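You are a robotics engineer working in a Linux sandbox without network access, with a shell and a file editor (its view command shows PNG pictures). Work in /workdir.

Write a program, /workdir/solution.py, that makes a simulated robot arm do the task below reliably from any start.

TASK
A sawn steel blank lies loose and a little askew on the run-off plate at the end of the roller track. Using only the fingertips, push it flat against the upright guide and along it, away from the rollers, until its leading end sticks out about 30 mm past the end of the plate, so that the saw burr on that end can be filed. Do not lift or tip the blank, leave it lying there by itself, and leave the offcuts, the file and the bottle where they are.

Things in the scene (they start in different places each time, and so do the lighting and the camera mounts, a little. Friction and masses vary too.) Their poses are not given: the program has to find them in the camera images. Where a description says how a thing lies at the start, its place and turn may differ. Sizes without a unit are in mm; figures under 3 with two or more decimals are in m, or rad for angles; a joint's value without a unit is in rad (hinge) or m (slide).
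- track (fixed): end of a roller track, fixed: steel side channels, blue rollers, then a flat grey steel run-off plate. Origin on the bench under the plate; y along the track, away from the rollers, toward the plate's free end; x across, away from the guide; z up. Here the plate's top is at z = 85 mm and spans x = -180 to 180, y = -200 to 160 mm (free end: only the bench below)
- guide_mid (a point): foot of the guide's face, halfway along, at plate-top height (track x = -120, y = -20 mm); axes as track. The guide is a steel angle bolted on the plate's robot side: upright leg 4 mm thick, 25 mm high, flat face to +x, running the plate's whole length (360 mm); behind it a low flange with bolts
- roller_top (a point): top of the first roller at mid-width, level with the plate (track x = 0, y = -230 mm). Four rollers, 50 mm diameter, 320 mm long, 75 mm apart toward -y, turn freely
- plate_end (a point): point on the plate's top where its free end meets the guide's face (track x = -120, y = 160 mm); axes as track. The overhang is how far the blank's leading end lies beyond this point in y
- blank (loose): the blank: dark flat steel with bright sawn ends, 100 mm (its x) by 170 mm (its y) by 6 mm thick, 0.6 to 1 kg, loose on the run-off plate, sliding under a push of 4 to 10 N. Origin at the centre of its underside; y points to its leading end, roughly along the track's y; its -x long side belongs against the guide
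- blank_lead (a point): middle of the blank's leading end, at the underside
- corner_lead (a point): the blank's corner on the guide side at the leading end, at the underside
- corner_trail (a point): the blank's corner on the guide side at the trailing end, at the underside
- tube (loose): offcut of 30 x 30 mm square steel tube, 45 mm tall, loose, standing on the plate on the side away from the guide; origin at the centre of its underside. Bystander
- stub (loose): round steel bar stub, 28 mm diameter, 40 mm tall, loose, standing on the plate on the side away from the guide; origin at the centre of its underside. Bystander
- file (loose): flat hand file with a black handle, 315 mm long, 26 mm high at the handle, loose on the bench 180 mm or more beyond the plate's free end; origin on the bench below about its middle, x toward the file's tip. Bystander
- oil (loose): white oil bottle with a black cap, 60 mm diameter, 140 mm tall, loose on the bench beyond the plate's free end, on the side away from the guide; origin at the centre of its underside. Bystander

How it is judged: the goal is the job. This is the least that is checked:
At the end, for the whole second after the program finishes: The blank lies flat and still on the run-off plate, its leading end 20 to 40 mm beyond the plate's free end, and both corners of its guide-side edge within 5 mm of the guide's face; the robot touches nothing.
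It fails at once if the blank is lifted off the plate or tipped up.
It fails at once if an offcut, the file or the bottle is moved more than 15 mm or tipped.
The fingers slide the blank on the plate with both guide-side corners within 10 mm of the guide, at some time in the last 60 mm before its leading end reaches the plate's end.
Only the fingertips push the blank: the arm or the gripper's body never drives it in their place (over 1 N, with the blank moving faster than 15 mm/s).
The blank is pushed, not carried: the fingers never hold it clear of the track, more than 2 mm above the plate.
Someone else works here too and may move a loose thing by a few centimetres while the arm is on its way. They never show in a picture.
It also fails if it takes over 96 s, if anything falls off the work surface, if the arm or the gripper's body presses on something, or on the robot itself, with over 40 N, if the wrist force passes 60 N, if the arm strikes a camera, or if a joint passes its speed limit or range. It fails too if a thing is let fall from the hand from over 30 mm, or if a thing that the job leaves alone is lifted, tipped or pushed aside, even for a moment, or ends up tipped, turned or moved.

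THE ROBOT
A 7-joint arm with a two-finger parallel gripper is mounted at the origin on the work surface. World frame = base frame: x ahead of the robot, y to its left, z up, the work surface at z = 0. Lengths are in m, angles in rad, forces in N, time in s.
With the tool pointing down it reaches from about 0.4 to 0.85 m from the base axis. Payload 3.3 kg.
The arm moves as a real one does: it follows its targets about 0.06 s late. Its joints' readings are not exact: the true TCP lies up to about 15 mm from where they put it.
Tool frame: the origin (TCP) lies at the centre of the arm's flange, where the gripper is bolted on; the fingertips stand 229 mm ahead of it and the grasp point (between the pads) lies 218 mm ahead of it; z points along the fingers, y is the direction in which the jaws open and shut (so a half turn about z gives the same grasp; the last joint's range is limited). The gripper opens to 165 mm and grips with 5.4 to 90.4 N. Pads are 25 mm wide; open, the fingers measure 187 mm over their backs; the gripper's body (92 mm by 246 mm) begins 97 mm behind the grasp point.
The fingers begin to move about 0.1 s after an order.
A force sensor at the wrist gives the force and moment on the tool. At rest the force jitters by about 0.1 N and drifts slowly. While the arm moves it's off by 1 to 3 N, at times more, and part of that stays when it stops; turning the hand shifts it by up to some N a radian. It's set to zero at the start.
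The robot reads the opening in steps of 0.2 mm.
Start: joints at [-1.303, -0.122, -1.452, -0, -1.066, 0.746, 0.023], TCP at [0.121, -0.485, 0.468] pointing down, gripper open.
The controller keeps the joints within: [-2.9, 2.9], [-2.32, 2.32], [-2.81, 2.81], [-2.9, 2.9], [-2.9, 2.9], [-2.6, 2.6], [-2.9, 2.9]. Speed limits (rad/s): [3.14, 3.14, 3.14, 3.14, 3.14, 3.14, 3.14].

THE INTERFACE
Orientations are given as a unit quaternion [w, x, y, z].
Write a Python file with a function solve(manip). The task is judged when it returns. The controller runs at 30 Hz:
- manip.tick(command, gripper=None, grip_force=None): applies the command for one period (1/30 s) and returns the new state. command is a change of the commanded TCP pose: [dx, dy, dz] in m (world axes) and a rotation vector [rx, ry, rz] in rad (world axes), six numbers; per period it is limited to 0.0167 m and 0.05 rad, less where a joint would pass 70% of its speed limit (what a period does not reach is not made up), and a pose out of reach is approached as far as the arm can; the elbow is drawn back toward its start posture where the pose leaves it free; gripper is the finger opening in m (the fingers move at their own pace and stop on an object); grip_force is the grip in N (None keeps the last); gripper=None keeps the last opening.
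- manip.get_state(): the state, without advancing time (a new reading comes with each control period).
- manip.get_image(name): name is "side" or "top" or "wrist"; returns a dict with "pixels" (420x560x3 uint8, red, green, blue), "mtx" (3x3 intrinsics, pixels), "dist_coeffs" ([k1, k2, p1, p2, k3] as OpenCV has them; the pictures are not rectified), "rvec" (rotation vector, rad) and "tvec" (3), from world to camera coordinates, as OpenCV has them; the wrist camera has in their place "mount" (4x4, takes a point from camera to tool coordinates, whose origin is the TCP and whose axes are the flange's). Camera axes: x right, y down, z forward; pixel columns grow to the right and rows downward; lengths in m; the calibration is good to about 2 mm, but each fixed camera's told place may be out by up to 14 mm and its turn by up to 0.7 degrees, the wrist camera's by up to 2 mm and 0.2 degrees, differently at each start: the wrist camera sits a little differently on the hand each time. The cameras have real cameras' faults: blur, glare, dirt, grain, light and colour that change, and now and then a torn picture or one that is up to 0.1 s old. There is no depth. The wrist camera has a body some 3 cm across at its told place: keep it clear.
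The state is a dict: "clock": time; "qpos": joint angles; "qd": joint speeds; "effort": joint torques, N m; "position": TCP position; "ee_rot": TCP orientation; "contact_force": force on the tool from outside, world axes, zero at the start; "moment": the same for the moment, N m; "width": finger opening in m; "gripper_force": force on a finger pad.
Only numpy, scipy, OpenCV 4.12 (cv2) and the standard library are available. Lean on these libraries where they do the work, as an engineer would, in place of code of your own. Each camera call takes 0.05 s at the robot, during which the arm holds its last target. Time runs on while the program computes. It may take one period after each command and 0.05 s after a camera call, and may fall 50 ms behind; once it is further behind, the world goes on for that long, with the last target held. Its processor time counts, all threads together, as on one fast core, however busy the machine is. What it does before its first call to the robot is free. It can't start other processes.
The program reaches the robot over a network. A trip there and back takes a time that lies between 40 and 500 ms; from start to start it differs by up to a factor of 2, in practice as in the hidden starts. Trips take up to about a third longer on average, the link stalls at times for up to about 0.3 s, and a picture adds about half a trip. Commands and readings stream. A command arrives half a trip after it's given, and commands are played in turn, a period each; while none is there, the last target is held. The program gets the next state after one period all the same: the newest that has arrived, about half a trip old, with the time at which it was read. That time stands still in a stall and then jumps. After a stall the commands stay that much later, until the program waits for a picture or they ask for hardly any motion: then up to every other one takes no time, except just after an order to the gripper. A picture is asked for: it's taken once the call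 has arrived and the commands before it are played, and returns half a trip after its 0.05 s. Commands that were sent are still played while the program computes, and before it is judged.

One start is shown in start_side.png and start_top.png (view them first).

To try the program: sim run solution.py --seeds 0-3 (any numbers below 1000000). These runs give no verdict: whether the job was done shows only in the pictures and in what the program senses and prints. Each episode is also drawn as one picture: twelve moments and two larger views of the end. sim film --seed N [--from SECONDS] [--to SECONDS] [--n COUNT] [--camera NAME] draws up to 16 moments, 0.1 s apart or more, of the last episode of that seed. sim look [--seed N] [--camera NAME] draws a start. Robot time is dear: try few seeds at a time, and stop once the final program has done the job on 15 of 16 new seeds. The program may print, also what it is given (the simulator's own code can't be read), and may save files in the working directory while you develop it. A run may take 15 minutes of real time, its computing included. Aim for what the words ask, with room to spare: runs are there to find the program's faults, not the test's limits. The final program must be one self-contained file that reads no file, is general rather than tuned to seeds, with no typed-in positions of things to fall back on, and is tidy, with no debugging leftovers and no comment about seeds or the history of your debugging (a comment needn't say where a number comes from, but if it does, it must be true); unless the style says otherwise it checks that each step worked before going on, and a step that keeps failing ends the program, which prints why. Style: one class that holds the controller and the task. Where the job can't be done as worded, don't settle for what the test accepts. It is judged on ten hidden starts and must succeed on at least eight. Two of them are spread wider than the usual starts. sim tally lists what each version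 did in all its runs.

View /workdir/start_side.png

View /workdir/start_top.png

```bash
cd /workdir; ls -la; sim --help; sim run --help; sim look --help; sim film --help; nproc; python3 -c "import matplotlib; print('mpl')"
```

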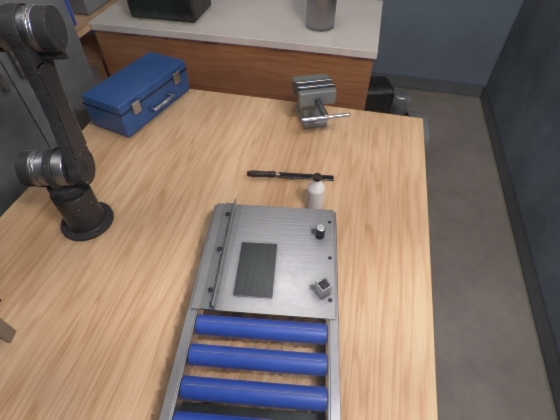

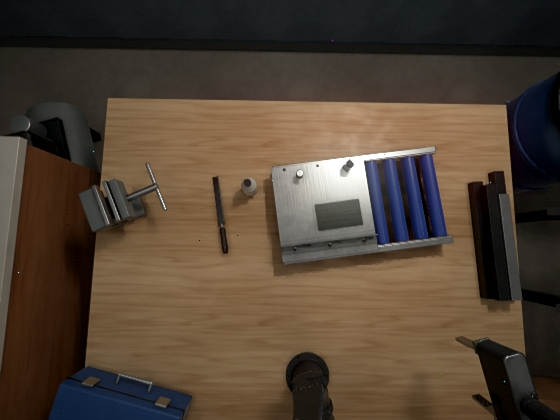

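```text
total 544
drwxr-xr-x  3 agent agent   4096 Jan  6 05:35 .
drwxr-xr-x 23 root  root    4096 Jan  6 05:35 ..
drwxr-xr-x  2 agent agent   4096 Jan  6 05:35 pics
-rw-r--r--  1 agent agent 270431 Jan  1  1970 start_side.png
-rw-r--r--  1 agent agent 266950 Jan  1  1970 start_top.png
usage: sim [-h] {run,look,film,tally} ...

positional arguments:
  {run,look,film,tally}

options:
  -h, --help            show this help message and exit
usage: sim run [-h] [--seeds SEEDS] [--film] program

positional arguments:
  program

options:
  -h, --help     show this help message and exit
  --seeds SEEDS
  --film
usage: sim look [-h] [--seed SEED] [--camera CAMERA]

options:
  -h, --help       show this help message and exit
  --seed SEED
  --camera CAMERA
usage: sim film [-h] [--seed SEED] [--from START] [--to STOP] [--n N]
                [--camera CAMERA]

options:
  -h, --help       show this help message and exit
  --seed SEED
  --from START
  --to STOP
  --n N
  --camera CAMERA
4
Traceback (most recent call last):
  File "<string>", line 1, in <module>
    import matplotlib; print('mpl')
    ^^^^^^^^^^^^^^^^^
ModuleNotFoundError: No module named 'matplotlib'
```

```bash
cd /workdir; for s in 0 1 2 3; do sim look --seed $s; done; sim look --seed 0 --camera wrist; ls pics; sim tally
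```

```bash
cd /workdir; mkdir -p data; cat > probe.py <<'E'
import numpy as np, pickle, time
def solve(manip):
    np.set_printoptions(precision=4,suppress=True)
    s=manip.get_state(); print(s)
    d={}
    for n in ('side','top','wrist'):
        d[n]=manip.get_image(n); print(n,{k:v for k,v in d[n].items() if k!='pixels'}, manip.get_state()['clock'])
    d['s']=s
    pickle.dump(d,open('/workdir/data/p%d.pkl'%(time.time()*1000),'wb'))
E
sim run probe.py --seeds 0; ls data pics
```

```text
picture: /workdir/pics/look_1.png
picture: /workdir/pics/look_2.png
picture: /workdir/pics/look_3.png
picture: /workdir/pics/look_4.png
picture: /workdir/pics/look_5.png
look_1.png
look_2.png
look_3.png
look_4.png
look_5.png
no runs yet
```

```text
seed 0: ran (2.77 s)
  peaks (forces smoothed over 0.04 s; joint_speed as a share of its limit): {'wrist_N': 0.02, 'joint_speed': 0.0}
  printed:
    {'clock': 0.0, 'qpos': array([-1.3032, -0.1201, -1.452 ,  0.0018, -1.0672,  0.7438,  0.0233]), 'qd': array([-0.0006, -0.0003, -0.0004, -0.0001,  0.0006,  0.0013,  0.0003]), 'effort': array([ -0.0076, -22.6035,  30.8304,  -1.1149,   2.4533,   0.1569,
             0.0075]), 'position': array([ 0.1215, -0.4855,  0.4664]), 'ee_rot': array([0.    , 0.6155, 0.7881, 0.0011]), 'contact_force': array([0., 0., 0.]), 'moment': array([-0.0034, -0.0022, -0.0051]), 'gripper_force': 0.0, 'width': 0.16531200000000001}
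    side {'mtx': array([[378.2362,   0.    , 281.32  ],
           [  0.    , 377.8512, 210.3925],
           [  0.    ,   0.    ,   1.    ]]), 'dist_coeffs': array([-0.0533,  0.0613,  0.0001,  0.0002, -0.0203]), 'rvec': array([ 2.3886,  0.2756, -0.105 ]), 'tvec': array([-0.6281,  0.0149,  1.2244])} 0.3417
    top {'mtx': array([[303.6075,   0.    , 281.7342],
           [  0.    , 303.6075, 205.93  ],
           [  0.    ,   0.    ,   1.    ]]), 'dist_coeffs': array([0., 0., 0., 0., 0.]), 'rvec': array([ 2.1552, -2.1834,  0.1143]), 'tvec': array([0.0999, 0.6339, 1.1569])} 0.825
    wrist {'mtx': array([[377.3933,   0.    , 279.5   ],
           [  0.    , 379.6333, 209.5   ],
           [  0.    ,   0.    ,   1.    ]]), 'dist_coeffs': array([-0.0659,  0.06  ,  0.    ,  0.    ,  0.    ]), 'mount': array([[ 0.0005,  0.9787,  0.2052, -0.0675],
           [-1.    ,  0.0004,  0.0003, -0.0027],
           [ 0.0002, -0.2052,  0.9787,  0.0202],
           [ 0.    ,  0.    ,  0.    ,  1.    ]])} 1.3333
1 run
data:
p1799213983455.pkl

pics:
look_1.png
look_2.png
look_3.png
look_4.png
look_5.png
```

View /workdir/pics/look_1.png

View /workdir/pics/look_2.png

View /workdir/pics/look_3.png

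View /workdir/pics/look_4.png

View /workdir/pics/look_5.png

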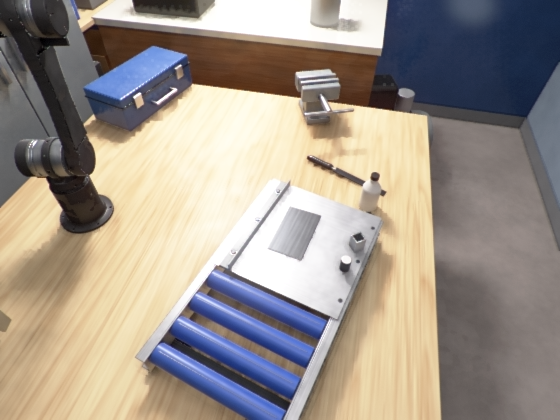

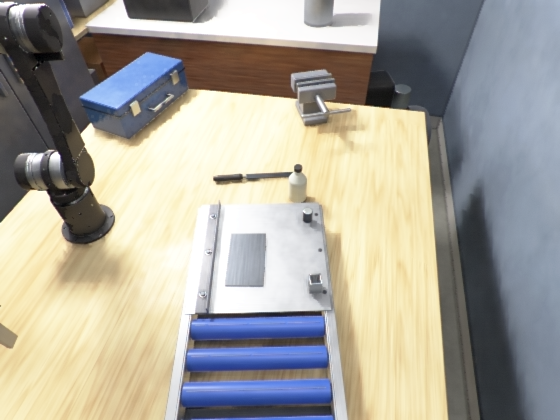

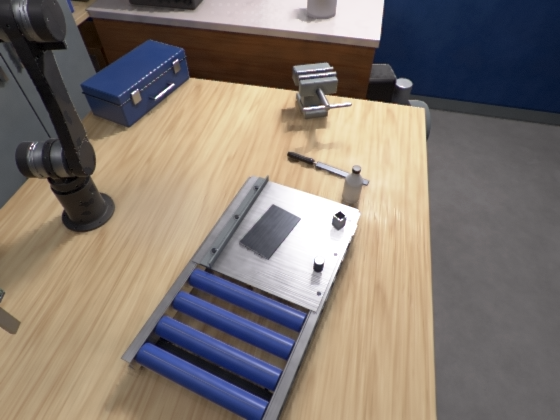

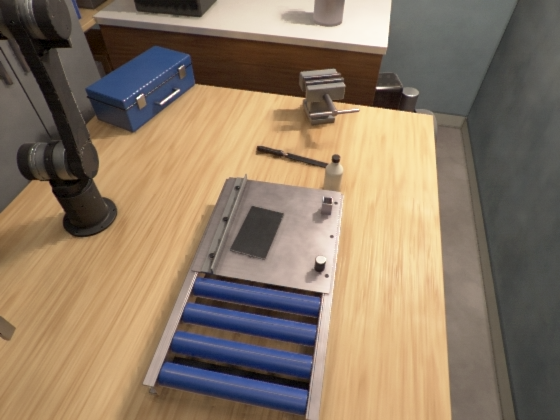

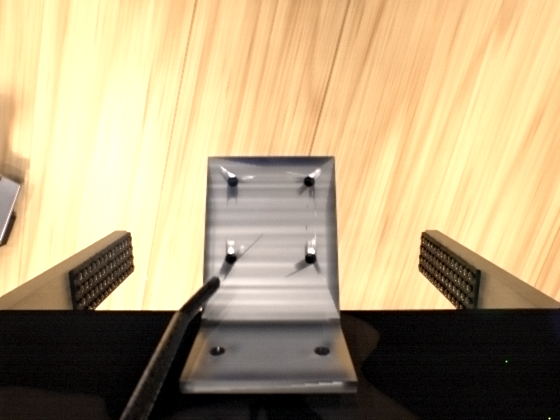

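```bash
cd /workdir; cat > coarse.py <<'E'
import numpy as np, cv2
def rot2(a): return np.array([[np.cos(a),-np.sin(a)],[np.sin(a),np.cos(a)]])
def plan(img,z,xs,ys):
    X,Y=np.meshgrid(xs,ys); P=np.stack([X,Y,np.full_like(X,z)],-1).reshape(-1,3)
    uv=cv2.projectPoints(P,img['rvec'],img['tvec'],img['mtx'],img['dist_coeffs'])[0].reshape(*X.shape,2).astype(np.float32)
    return cv2.remap(img['pixels'],uv,None,cv2.INTER_LINEAR)
def coarse(imgs):
    c=0.008
    xs=np.arange(-0.1,1.3,c); ys=np.arange(-0.9,0.7,c)
    blue=0;grey=0
    for im in imgs:
        p=plan(im,0.07,xs,ys).astype(np.float32)
        t=(p[...,2]-p[...,0])/(p[...,2]+p[...,0]+20)
        blue=blue+np.clip((t-0.1)/0.15,0,1)/len(imgs)
        grey=grey+((np.abs(t)<0.1)&(p.sum(-1)>100)).astype(np.float32)/len(imgs)
    n=50; g=np.arange(-n,n+1)*c; G=np.stack(np.meshgrid(g,g),-1)
    best=(-1,)
    for a in np.radians(np.arange(-180,180,3)):
        L=G@rot2(a); x=L[...,0]; y=L[...,1]-0.17
        r=(np.abs(x)<0.16)&(np.min(np.abs(y[...,None]+0.23+0.075*np.arange(4)),-1)<0.025)
        zone=(np.abs(x)<0.2)&(y>-0.52)&(y<0.16)
        pl=(np.abs(x)<0.18)&(np.abs(y+0.02)<0.18)
        s=cv2.matchTemplate(blue,((2.*r-zone)/r.sum()).astype(np.float32),cv2.TM_CCORR)+0.5*cv2.matchTemplate(grey,(pl/pl.sum()).astype(np.float32),cv2.TM_CCORR)
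        _,m,_,(i,j)=cv2.minMaxLoc(s)
        if m>best[0]: best=(m,np.array([xs[i+n],ys[j+n]])+rot2(a)@[0,0.17],a)
    return best
E
cat > t.py <<'E'
import pickle,glob,time
from coarse import *
d=pickle.load(open(glob.glob('data/p*.pkl')[0],'rb'))
t=time.time();print(coarse([d['top'],d['side']]),time.time()-t,coarse([d['top']]),coarse([d['side']]))
cv2.imwrite('pics/a.png',np.hstack([plan(d[n],0.085,np.arange(0.2,1,0.0015),np.arange(0.4,-0.6,-0.0015)) for n in('top','side')])[...,::-1])
E
python3 t.py
cat coarse.py > probe.py; cat >> probe.py <<'E'
import pickle,time
from scipy.spatial.transform import Rotation as R
def solve(m):
    np.set_printoptions(precision=4,suppress=True)
    d={n:m.get_image(n) for n in('top','side','wrist')}
    sc,o,a=coarse([d['top'],d['side']]); print(sc,o,a); d['coarse']=(o,a)
    s=m.get_state(); C={'p':s['position'].copy(),'r':R.from_quat(np.roll(s['ee_rot'],-1))}
    log=[]
    T=R.from_euler('z',a); down=T*R.from_euler('y',np.pi)
    W=lambda p:T.apply(p)+[*o,0]
    def tick(p,r,g=None):
        s=m.tick(np.r_[p-C['p'],(r*C['r'].inv()).as_rotvec()],g); C['p']=p;C['r']=r; log.append((p,s)); return s
    def move(p,v=0.25,g=None):
        p0,r0=C['p'],C['r']; rv=(down*r0.inv()).as_rotvec()
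        n=int(30*max(0.5,1.57*np.linalg.norm(p-p0)/v,1.57*np.linalg.norm(rv)/1.0))
        for i in range(1,n+1):
            u=(1-np.cos(np.pi*i/n))/2; tick(p0+u*(p-p0),R.from_rotvec(u*rv)*r0,g)
        for i in range(22): s=tick(p,down,g)
        print('err',s['position']-p,(R.from_quat(np.roll(s['ee_rot'],-1))*down.inv()).as_rotvec(),s['qpos'],s['contact_force'],s['clock'])
        return s
    d['views']=[]
    for p,g in (((-0.10,-0.02,0.56),0.0),((-0.16,0.0,0.52),0.0),((-0.16,0.04,0.42),0.0),((-0.10,0.04,0.38),0.09)):
        move(W(p),0.35,g); im=m.get_image('wrist'); d['views'].append((im,m.get_state()))
    if TOUCH:
        s=move(W((0.05,0.11,0.085+0.229+0.02)),0.2,0.0); f0=s['contact_force'][2]
        for i in range(400):
            s=tick(C['p']-[0,0,0.00012],down)
            if s['contact_force'][2]-f0>6:break
        for i in range(25): tick(C['p'],down)
        d['touch']=(m.get_image('wrist'),m.get_image('side'),m.get_state())
        for i in range(45): tick(C['p']+[0,0,0.00012],down)
    d['log']=log
    pickle.dump(d,open('/workdir/data/v%d.pkl'%(abs(o[0]*1e4)*1e4+abs(a)*1e3),'wb'))
TOUCH=True
E
sim run probe.py --seeds 0-2; ls data pics
```

View /workdir/pics/a.png

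```text
(1.2426248788833618, array([0.71999924, 0.01620739]), np.float64(-0.2617993877991494)) 0.6034576892852783 (1.3012514114379883, array([0.72799924, 0.01620739]), np.float64(-0.2617993877991494)) (1.3116791248321533, array([0.70399924, 0.01620739]), np.float64(-0.2617993877991494))
seed 0: ran (22.48 s, 0.33 s of it while the program computed)
  peaks (forces smoothed over 0.04 s; joint_speed as a share of its limit): {'wrist_N': 11.81, 'joint_speed': 0.26}
  printed:
    1.2454168796539307 [0.72   0.0162] -0.2617993877991494
    err [-0.0003  0.0006  0.0015] [-0.0021 -0.0011  0.0008] [ 0.0575  0.2009 -0.9698 -0.0024 -0.9551  1.0147  0.3176] [-1.1054 -0.2045 -0.039 ] 5.5917
    err [-0.      0.0001  0.0011] [-0.0017 -0.0029 -0.0007] [ 0.1231  0.0554 -1.192  -0.0021 -1.0035  0.8881  0.3849] [-0.6041  0.1026 -0.1929] 7.3167
    err [-0.0006  0.0009  0.0014] [-0.0018 -0.001   0.0011] [ 0.1881  0.0794 -1.3552 -0.002  -0.96    0.7463  0.4486] [-0.8957 -0.3727  0.0189] 9.0333
    err [ 0.     -0.0005  0.0003] [-0.0025  0.0002 -0.0015] [ 0.1451  0.2248 -1.2801 -0.0025 -0.8947  0.7426  0.4083] [-0.4923 -0.2371  0.0451] 10.7333
    err [-0.0001  0.0004  0.0015] [-0.0019 -0.0015  0.0001] [ 0.1522  0.6741 -0.8169 -0.0021 -0.7109  0.9386  0.4138] [-0.6262 -0.4345 -0.0338] 13.3083
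seed 1: ran (23.13 s, 0.24 s of it while the program computed)
  peaks (forces smoothed over 0.04 s; joint_speed as a share of its limit): {'wrist_N': 12.59, 'joint_speed': 0.27}
  printed:
    0.8621678352355957 [ 0.5847 -0.0137] 0.20943951023931956
    err [-0.0005  0.0005  0.0012] [-0.0016 -0.0014  0.0007] [-0.0843 -0.1048 -1.2567 -0.0016 -1.0969  0.8913 -0.2952] [0.3484 0.6578 0.3731] 5.1167
    err [0.0005 0.     0.0014] [-0.0017 -0.0046 -0.0008] [-0.0813 -0.2746 -1.4684 -0.0014 -1.154   0.789  -0.2905] [-0.0459  1.0258 -0.0495] 6.9333
    err [-0.0008  0.001   0.0006] [-0.001  -0.0001  0.0014] [ 0.012  -0.3293 -1.7044 -0.001  -1.1293  0.6371 -0.1991] [ 0.0923  0.7979 -0.0353] 8.7833
    err [-0.0001  0.0002  0.0017] [-0.0019 -0.0037 -0.0006] [ 0.0355 -0.1768 -1.6627 -0.0021 -1.0427  0.6095 -0.1735] [ 0.609   0.8421 -0.019 ] 10.6167
    err [-0.0004  0.0012  0.0011] [-0.0009 -0.0017  0.0012] [ 0.1904  0.1905 -1.4018 -0.0012 -0.8878  0.6601 -0.0202] [0.2848 0.5423 0.1523] 13.3083
seed 2: ran (23.39 s, 0.2 s of it while the program computed)
  peaks (forces smoothed over 0.04 s; joint_speed as a share of its limit): {'wrist_N': 12.45, 'joint_speed': 0.27}
  printed:
    1.2701773643493652 [0.6633 0.0183] -0.20943951023931956
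    err [-0.0004  0.0004  0.0013] [-0.0022 -0.0008  0.0003] [ 0.0572  0.0589 -1.1105 -0.0024 -1.0229  0.9487  0.2654] [-0.6116 -0.0724  0.1753] 5.525
    err [0.0002 0.0005 0.0015] [-0.0014 -0.0044  0.0002] [ 0.1262 -0.0866 -1.3194 -0.0021 -1.0687  0.836   0.3348] [-0.4886  0.3505  0.0907] 7.35
    err [-0.001   0.0003  0.0011] [-0.0027 -0.0003  0.0002] [ 0.1987 -0.0706 -1.4962 -0.0027 -1.0216  0.6946  0.4075] [ 0.1299 -0.1801 -0.1572] 9.2167
    err [ 0.0003 -0.0002  0.0005] [-0.0017 -0.0012 -0.0002] [ 0.156   0.0771 -1.4334 -0.0019 -0.9489  0.6813  0.3656] [-0.0672 -0.5247 -0.0349] 11.0167
    err [-0.0004  0.0004  0.0012] [-0.0018 -0.0007 -0.    ] [ 0.1727  0.5062 -1.0326 -0.0019 -0.7814  0.821   0.3821] [-0.071  -0.2406  0.075 ] 13.675
seed 0 drawn, picture: /workdir/pics/film_4_0.png
seed 1 drawn, picture: /workdir/pics/film_4_1.png
seed 2 drawn, picture: /workdir/pics/film_4_2.png
3 run
data:
p1799213983455.pkl
v58465710.pkl
v66334708.pkl
v72000185.pkl

pics:
a.png
film_4_0.png
film_4_1.png
film_4_2.png
look_1.png
look_2.png
look_3.png
look_4.png
look_5.png
```

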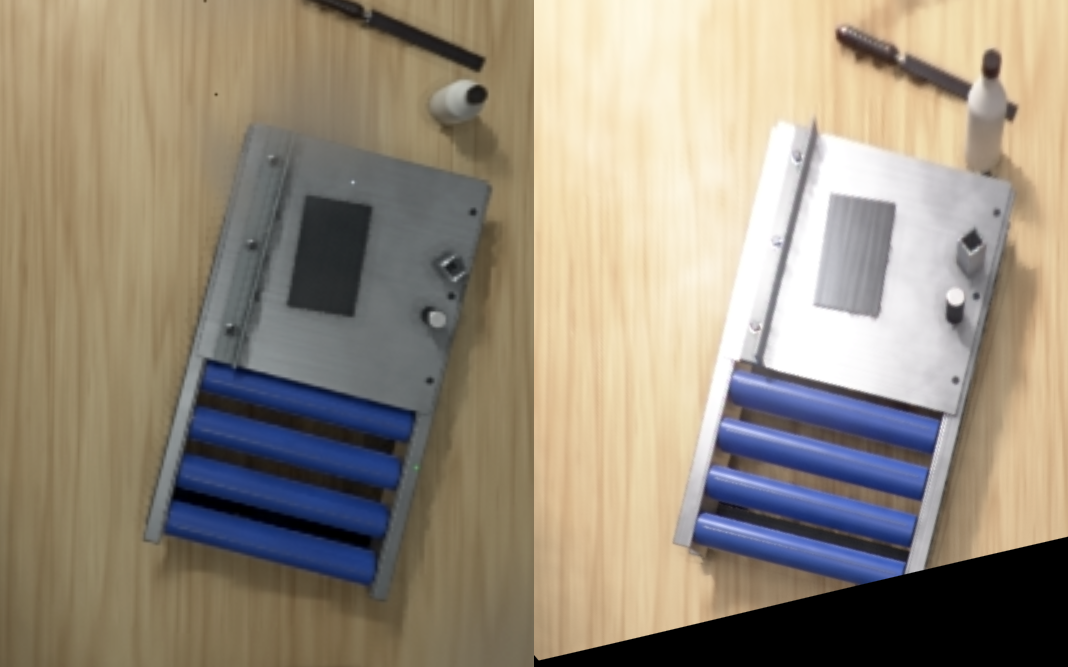

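```bash
cd /workdir; cat > t.py <<'E'
import pickle,glob,numpy as np,cv2
np.set_printoptions(precision=4,suppress=True,linewidth=150)
rows=[]
for f in sorted(glob.glob('data/v*.pkl')):
    d=pickle.load(open(f,'rb'))
    rows.append(np.vstack([v[0]['pixels'] for v in d['views']]+[d['touch'][0]['pixels']]))
    print(f)
    for p,s in d['log'][-105::4]: print(round(s['clock'],2),p,s['position']-p,s['contact_force'],s['width'])
cv2.imwrite('pics/a.png',np.hstack(rows)[...,::-1])
E
python3 t.py
```

View /workdir/pics/a.png

View /workdir/pics/film_4_0.png

```text
data/v58465710.pkl
16.77 [0.6107 0.1043 0.3215] [-0.0004  0.0004  0.0028] [-0.0245  0.5652  0.1511] 0.000492
16.91 [0.6107 0.1043 0.321 ] [-0.0004  0.0004  0.0028] [0.0507 0.5404 0.0385] 0.000492
17.04 [0.6107 0.1043 0.3206] [-0.0004  0.0004  0.0028] [-0.1694  0.468   0.1715] 0.000492
17.14 [0.6107 0.1043 0.3201] [-0.0004  0.0003  0.0029] [-0.1416  0.7834  0.1293] 0.000492
17.31 [0.6107 0.1043 0.3196] [-0.0004  0.0004  0.0028] [ 0.1388  0.7269 -0.0418] 0.000492
17.43 [0.6107 0.1043 0.3191] [-0.0004  0.0004  0.0028] [0.028  0.7345 0.0812] 0.000492
17.57 [0.6107 0.1043 0.3186] [-0.0004  0.0004  0.0029] [-0.2206  0.7802  1.2425] 0.000492
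17.69 [0.6107 0.1043 0.3182] [-0.0004  0.0003  0.0033] [-0.0891  1.0036  2.5547] 0.000492
17.81 [0.6107 0.1043 0.3177] [-0.0004  0.0004  0.0037] [-0.1832  0.9415  5.0037] 0.000492
17.96 [0.6107 0.1043 0.3174] [-0.0004  0.0004  0.004 ] [-0.2223  1.0377  6.9025] 0.000492
18.11 [0.6107 0.1043 0.3174] [-0.0004  0.0004  0.0039] [-0.6883  0.827   9.4612] 0.000492
18.23 [0.6107 0.1043 0.3174] [-0.0004  0.0004  0.0039] [-1.3092  0.6488 11.4412] 0.000492
18.36 [0.6107 0.1043 0.3174] [-0.0004  0.0004  0.0039] [-1.5859  0.6355 12.498 ] 0.000492
18.51 [0.6107 0.1043 0.3174] [-0.0004  0.0004  0.0039] [-1.6222  0.486  12.5951] 0.000492
18.64 [0.6107 0.1043 0.3174] [-0.0004  0.0004  0.0039] [-1.4896  0.5149 12.634 ] 0.000492
19.99 [0.6107 0.1043 0.3176] [-0.0004  0.0004  0.0038] [-1.7067  0.3927 12.6409] 0.000492
20.12 [0.6107 0.1043 0.318 ] [-0.0004  0.0004  0.0033] [-1.7699  0.5121 12.6692] 0.000492
20.27 [0.6107 0.1043 0.3185] [-0.0004  0.0004  0.0028] [-1.7067  0.5299 12.5734] 0.000492
20.4 [0.6107 0.1043 0.319 ] [-0.0004  0.0004  0.0023] [-1.798   0.2998 12.5961] 0.000492
20.53 [0.6107 0.1043 0.3195] [-0.0004  0.0004  0.0019] [-1.755   0.3671 12.5877] 0.000492
20.66 [0.6107 0.1043 0.32  ] [-0.0004  0.0004  0.0014] [-1.7366  0.2782 12.6212] 0.000492
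20.78 [0.6107 0.1043 0.3204] [-0.0004  0.0004  0.0009] [-1.6987  0.2739 12.6334] 0.000492
20.93 [0.6107 0.1043 0.3209] [-0.0004  0.0004  0.0004] [-1.6367  0.3266 12.5844] 0.000492
21.06 [0.6107 0.1043 0.3214] [-0.0004  0.0004 -0.0001] [-1.0227  0.5067 12.2735] 0.000492
21.2 [0.6107 0.1043 0.3219] [-0.0004  0.0004 -0.0005] [-0.3931  0.6101 10.7718] 0.000492
21.32 [0.6107 0.1043 0.3224] [-0.0004  0.0004 -0.0009] [-0.0464  0.553   9.2581] 0.000492
21.47 [0.6107 0.1043 0.3228] [-0.0004  0.0004 -0.0014] [-0.0771  0.4701  7.3548] 0.000492
data/v66334708.pkl
16.96 [0.7351 0.1155 0.3222] [-0.0004  0.0004  0.0028] [ 0.0239 -0.0727  0.073 ] 0.000492
17.05 [0.7351 0.1155 0.3218] [-0.0004  0.0004  0.003 ] [ 0.0518 -0.1428 -0.1895] 0.000492
17.21 [0.7351 0.1155 0.3213] [-0.0004  0.0004  0.0032] [-0.2256  0.0628 -0.2626] 0.000492
17.36 [0.7351 0.1155 0.3208] [-0.0004  0.0004  0.0027] [-0.2011  0.2781 -0.0135] 0.000492
17.48 [0.7351 0.1155 0.3203] [-0.0004  0.0004  0.0028] [ 0.087  -0.0761 -0.4831] 0.000492
17.62 [0.7351 0.1155 0.3198] [-0.0004  0.0004  0.0029] [ 0.1521 -0.2382  0.0777] 0.000492
17.76 [0.7351 0.1155 0.3194] [-0.0004  0.0004  0.003 ] [-0.0672 -0.1426  1.004 ] 0.000492
17.88 [0.7351 0.1155 0.3189] [-0.0004  0.0004  0.0034] [-0.2834 -0.0512  2.9362] 0.000492
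18.01 [0.7351 0.1155 0.3184] [-0.0004  0.0004  0.0039] [-0.3441 -0.0441  5.184 ] 0.000492
18.15 [0.7351 0.1155 0.3182] [-0.0004  0.0004  0.0041] [-0.3803 -0.0595  7.0477] 0.000492
18.27 [0.7351 0.1155 0.3182] [-0.0004  0.0004  0.0041] [-0.9532 -0.0212  9.052 ] 0.000492
18.42 [0.7351 0.1155 0.3182] [-0.0004  0.0004  0.0041] [-1.4839 -0.294  11.3597] 0.000492
18.56 [0.7351 0.1155 0.3182] [-0.0004  0.0004  0.0041] [-1.7432 -0.219  12.2561] 0.000492
18.68 [0.7351 0.1155 0.3182] [-0.0004  0.0004  0.0041] [-1.6612 -0.2259 12.1831] 0.000492
18.81 [0.7351 0.1155 0.3182] [-0.0004  0.0004  0.004 ] [-1.7407 -0.2296 12.3346] 0.000492
20.23 [0.7351 0.1155 0.3183] [-0.0004  0.0004  0.0039] [-1.8132  0.0234 12.2388] 0.000492
20.36 [0.7351 0.1155 0.3188] [-0.0004  0.0004  0.0035] [-1.9726 -0.1395 12.3909] 0.000492
20.52 [0.7351 0.1155 0.3192] [-0.0004  0.0004  0.003 ] [-1.914  -0.2349 12.3253] 0.000492
20.62 [0.7351 0.1155 0.3197] [-0.0004  0.0004  0.0025] [-1.9631 -0.1808 12.2316] 0.000492
20.77 [0.7351 0.1155 0.3202] [-0.0004  0.0004  0.002 ] [-1.7688 -0.1404 12.2604] 0.000492
20.92 [0.7351 0.1155 0.3207] [-0.0004  0.0004  0.0015] [-1.8531 -0.1592 12.2578] 0.000492
21.04 [0.7351 0.1155 0.3212] [-0.0004  0.0004  0.0011] [-1.8949 -0.049  12.2877] 0.000492
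21.18 [0.7351 0.1155 0.3216] [-0.0004  0.0004  0.0006] [-1.7764 -0.028  12.2766] 0.000492
21.31 [0.7351 0.1155 0.3221] [-0.0004  0.0004  0.0001] [-1.2001 -0.0191 11.8916] 0.000492
21.44 [0.7351 0.1155 0.3226] [-0.0004  0.0004 -0.0003] [-0.6306 -0.0212 10.7099] 0.000492
21.57 [0.7351 0.1155 0.3231] [-0.0004  0.0004 -0.0008] [-0.3306  0.0308  9.0277] 0.000492
21.72 [0.7351 0.1155 0.3236] [-0.0004  0.0004 -0.0013] [-0.2307 -0.1245  7.8204] 0.000492
data/v72000185.pkl
16.4 [0.7968 0.1095 0.3227] [-0.0004  0.0004  0.0034] [-1.2612 -0.1968  0.181 ] 0.000492
16.56 [0.7968 0.1095 0.3222] [-0.0005  0.0004  0.0033] [-0.7112 -0.0128 -0.1506] 0.000492
16.72 [0.7968 0.1095 0.3218] [-0.0004  0.0004  0.0035] [-0.7467  0.5549 -0.2094] 0.000492
16.85 [0.7968 0.1095 0.3213] [-0.0005  0.0004  0.0034] [-0.6138  0.1389 -0.0904] 0.000492
16.98 [0.7968 0.1095 0.3208] [-0.0004  0.0004  0.0033] [-0.4142 -0.1299 -0.0381] 0.000492
17.12 [0.7968 0.1095 0.3203] [-0.0004  0.0004  0.0028] [-0.6879  0.0934  0.6064] 0.000492
17.25 [0.7968 0.1095 0.3198] [-0.0004  0.0004  0.003 ] [-1.0441  0.0535  2.3437] 0.000492
17.38 [0.7968 0.1095 0.3194] [-0.0004  0.0004  0.0034] [-0.8144 -0.1701  3.8203] 0.000492
17.52 [0.7968 0.1095 0.3189] [-0.0004  0.0004  0.0039] [-1.     -0.1925  5.9539] 0.000492
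17.65 [0.7968 0.1095 0.3186] [-0.0004  0.0004  0.0041] [-1.2624 -0.2692  7.3671] 0.000492
17.78 [0.7968 0.1095 0.3186] [-0.0004  0.0004  0.0041] [-1.8694 -0.3025  9.5419] 0.000492
17.93 [0.7968 0.1095 0.3186] [-0.0004  0.0004  0.0041] [-2.3831 -0.2377 11.4435] 0.000492
18.03 [0.7968 0.1095 0.3186] [-0.0004  0.0004  0.004 ] [-2.334  -0.3295 11.5608] 0.000492
18.19 [0.7968 0.1095 0.3186] [-0.0004  0.0004  0.0041] [-2.4003 -0.3562 11.5733] 0.000492
18.3 [0.7968 0.1095 0.3186] [-0.0004  0.0004  0.004 ] [-2.2066 -0.3785 11.5331] 0.000492
19.4 [0.7968 0.1095 0.3188] [-0.0004  0.0004  0.0039] [-2.4356 -0.4632 11.4642] 0.000492
19.55 [0.7968 0.1095 0.3192] [-0.0004  0.0004  0.0035] [-2.3832 -0.3705 11.3645] 0.000492
19.68 [0.7968 0.1095 0.3197] [-0.0004  0.0004  0.0029] [-2.333  -0.3843 11.4476] 0.000492
19.82 [0.7968 0.1095 0.3202] [-0.0004  0.0004  0.0025] [-2.3622 -0.3495 11.6017] 0.000492
19.95 [0.7968 0.1095 0.3207] [-0.0004  0.0004  0.002 ] [-2.3923 -0.3456 11.5776] 0.000492
20.09 [0.7968 0.1095 0.3212] [-0.0004  0.0004  0.0016] [-2.3055 -0.2797 11.5209] 0.000492
20.22 [0.7968 0.1095 0.3216] [-0.0004  0.0004  0.001 ] [-2.34   -0.2833 11.583 ] 0.000492
20.36 [0.7968 0.1095 0.3221] [-0.0004  0.0004  0.0006] [-1.6294 -0.0891 11.1538] 0.000492
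20.48 [0.7968 0.1095 0.3226] [-0.0004  0.0004  0.0001] [-0.9814 -0.1527 10.4069] 0.000492
20.62 [0.7968 0.1095 0.3231] [-0.0004  0.0004 -0.0004] [-0.773  -0.0739  8.62  ] 0.000492
20.75 [0.7968 0.1095 0.3236] [-0.0004  0.0004 -0.0008] [-0.7262 -0.1986  7.3457] 0.000492
20.87 [0.7968 0.1095 0.324 ] [-0.0004  0.0004 -0.0012] [-0.7843 -0.1477  6.0058] 0.000492
```

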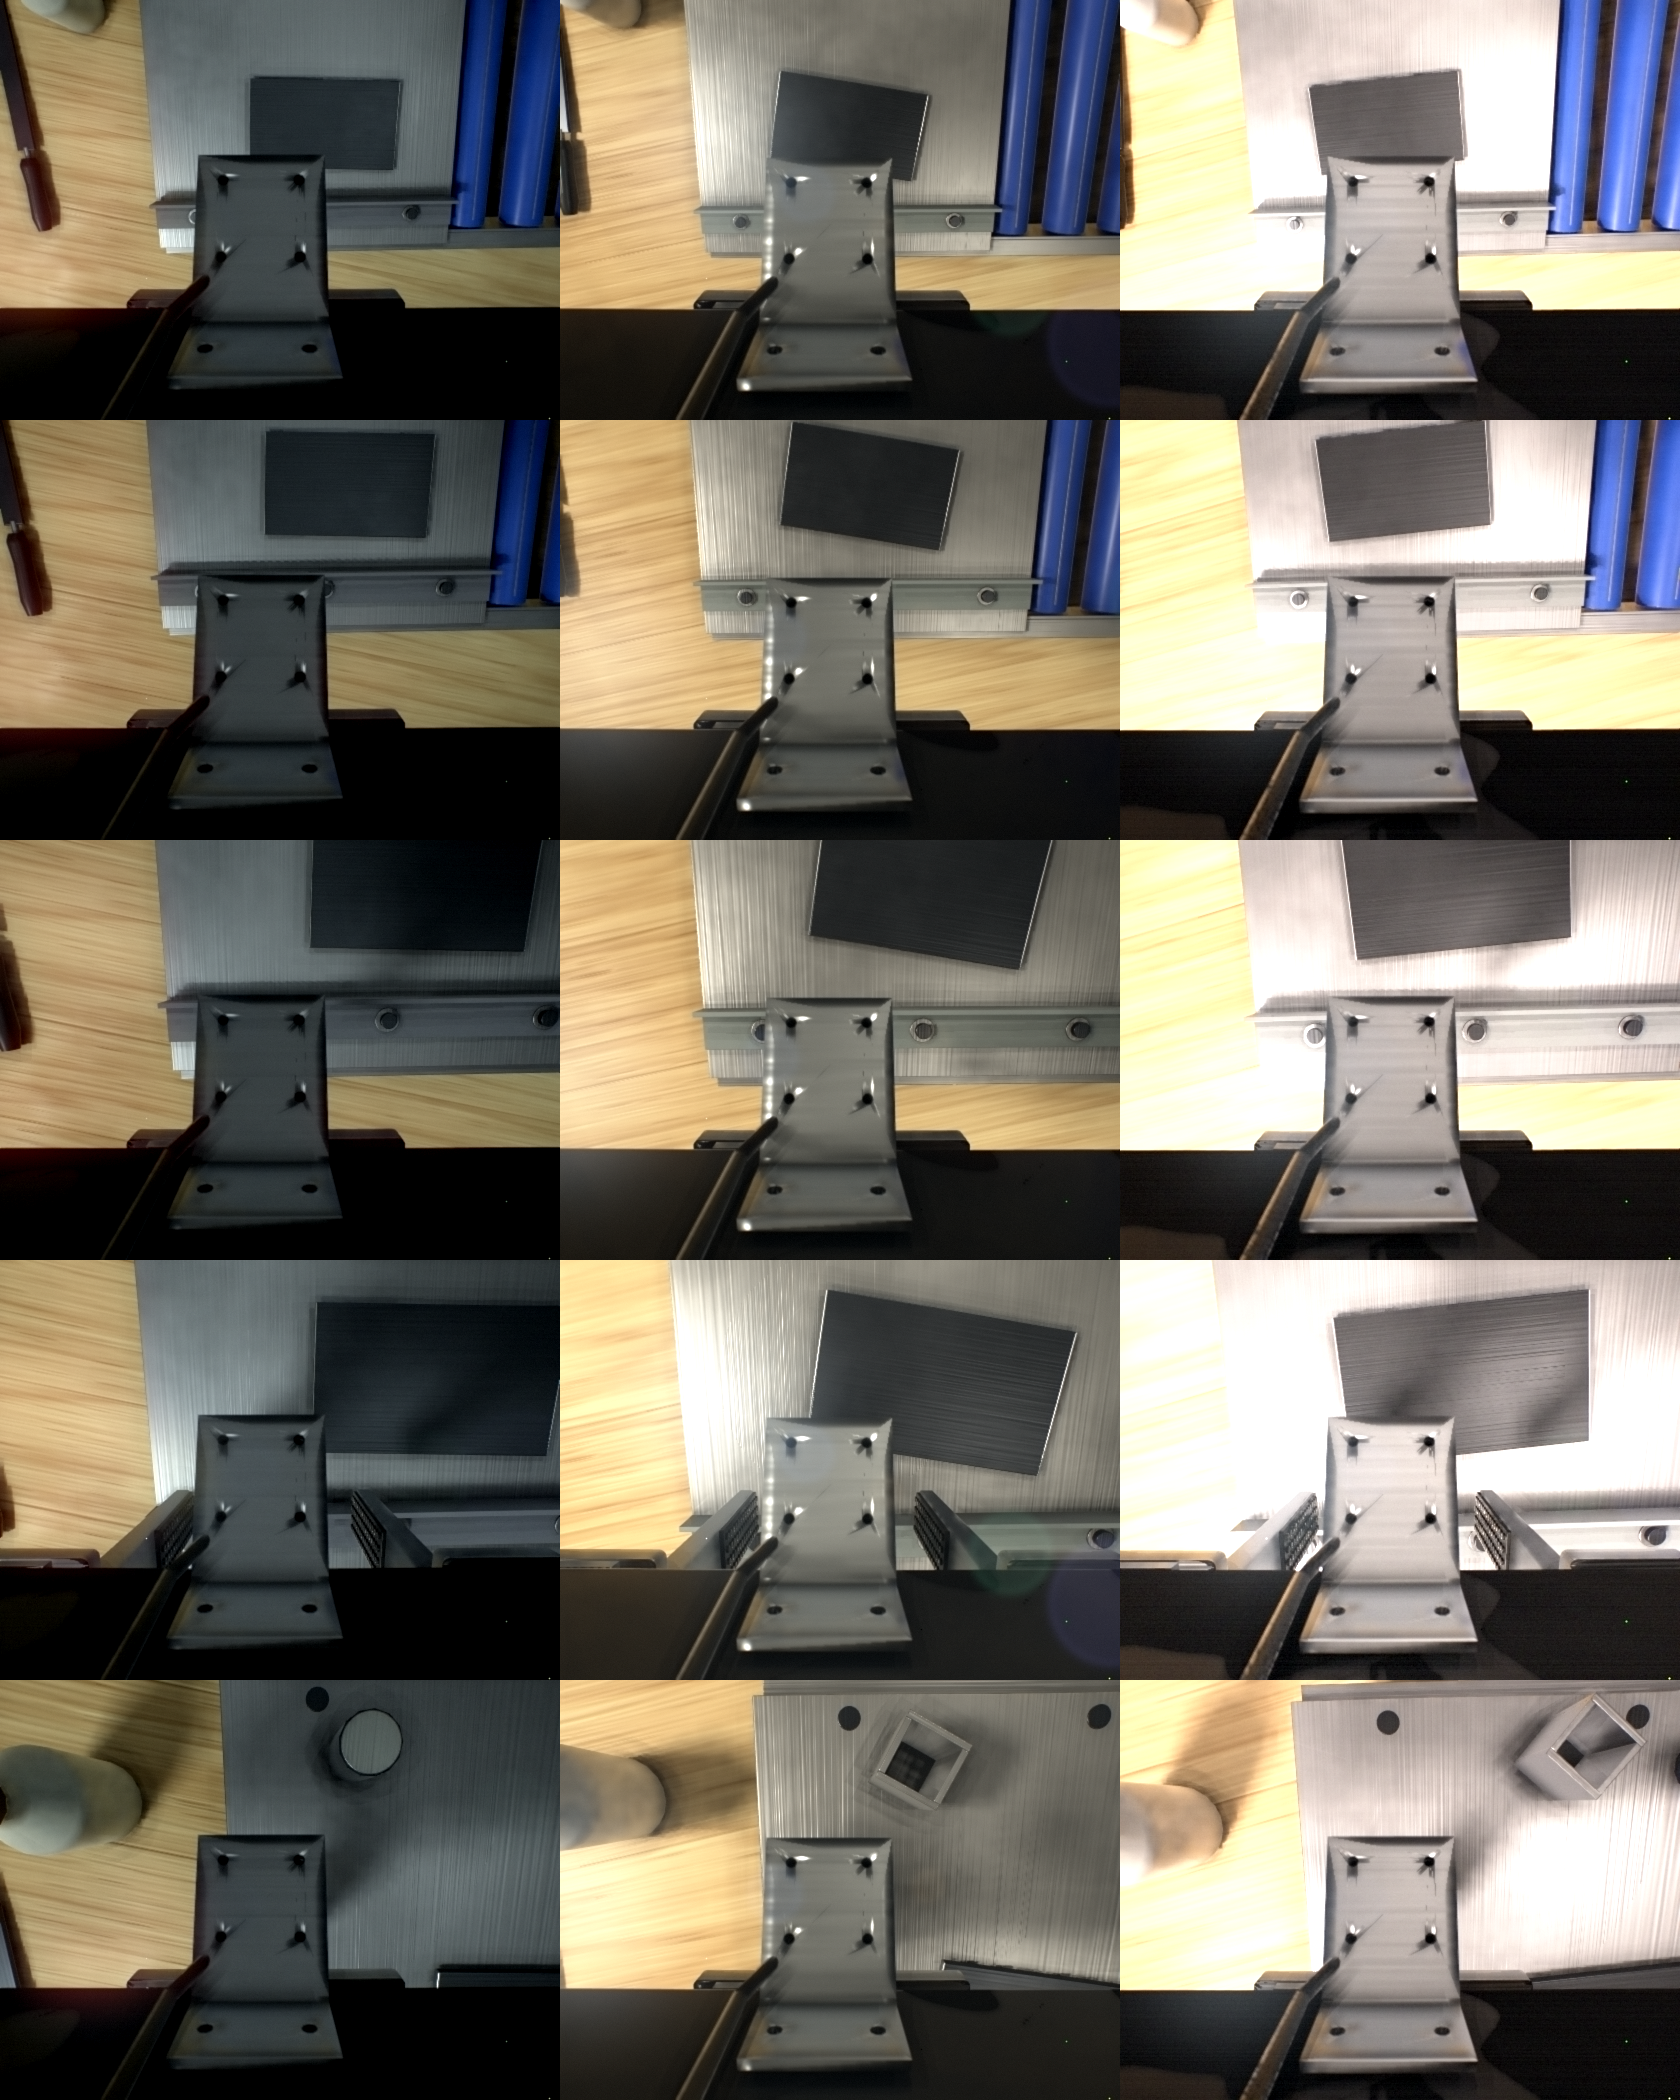

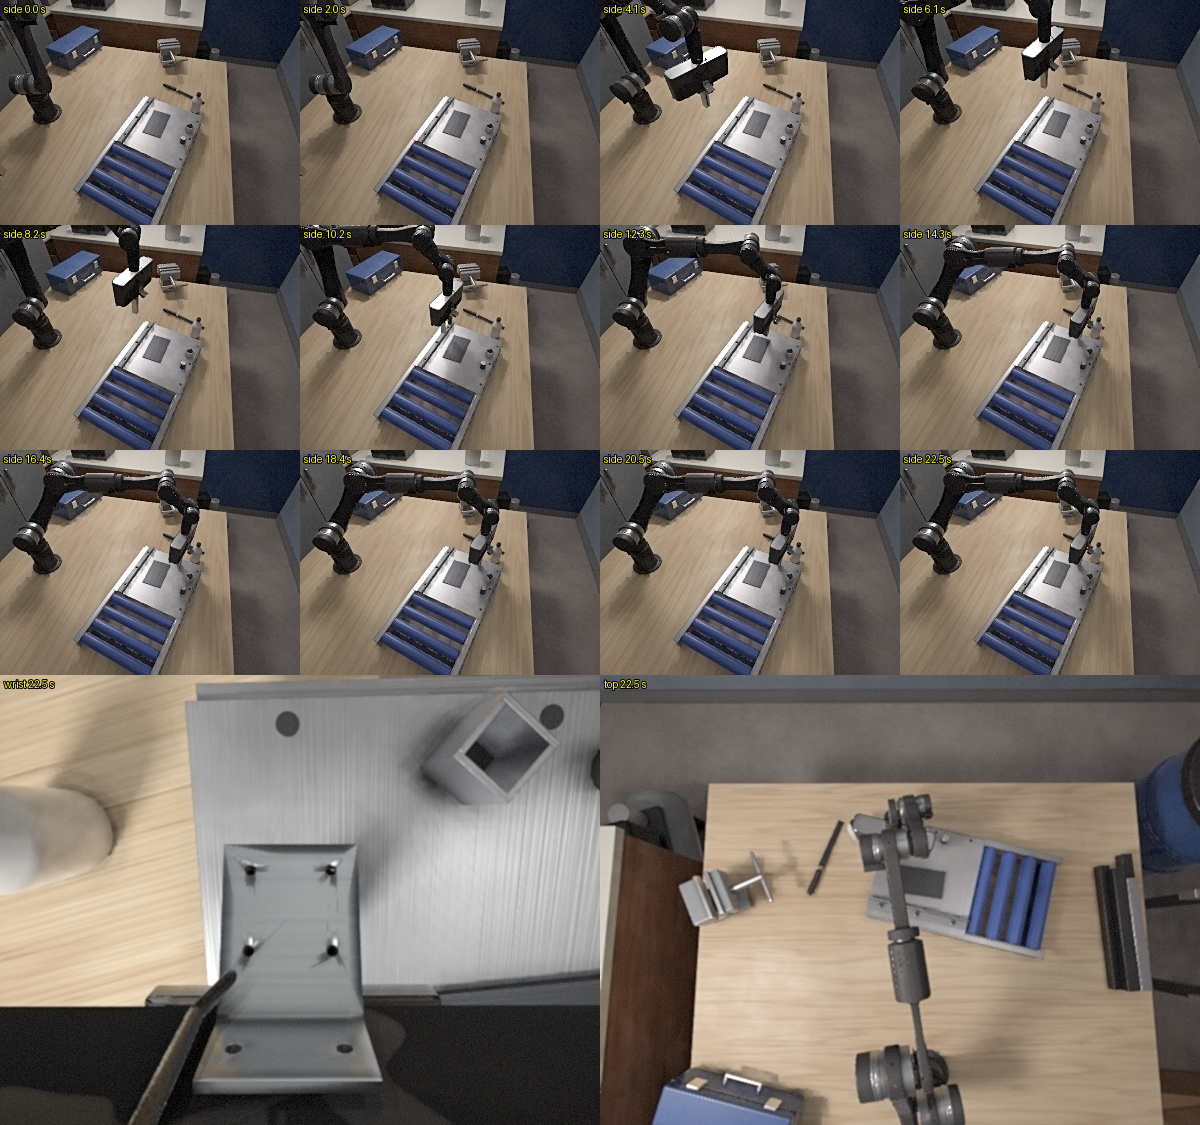

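```bash
cd /workdir; cat > t.py <<'E'
import pickle,glob,numpy as np,cv2
from scipy.spatial.transform import Rotation as R
from coarse import plan
rows=[]
for f in sorted(glob.glob('data/v*.pkl')):
    d=pickle.load(open(f,'rb')); o,a=d['coarse']
    T=np.eye(4);T[:3,:3]=R.from_euler('z',a).as_matrix();T[:2,3]=o
    r=[]
    for im,s in d['views'][:3]:
        H=np.eye(4);H[:3,:3]=R.from_quat(np.roll(s['ee_rot'],-1)).as_matrix();H[:3,3]=s['position']
        E=np.linalg.inv(H@im['mount'])@T
        im['rvec']=cv2.Rodrigues(E[:3,:3])[0];im['tvec']=E[:3,3]
        r.append(plan(im,0.093,np.arange(-.23,-0.05,0.0004),np.arange(.2,0.05,-0.0004)))
    rows.append(np.hstack(r))
cv2.imwrite('pics/a.png',np.vstack(rows)[...,::-1])
E
python3 t.py
```

View /workdir/pics/a.png

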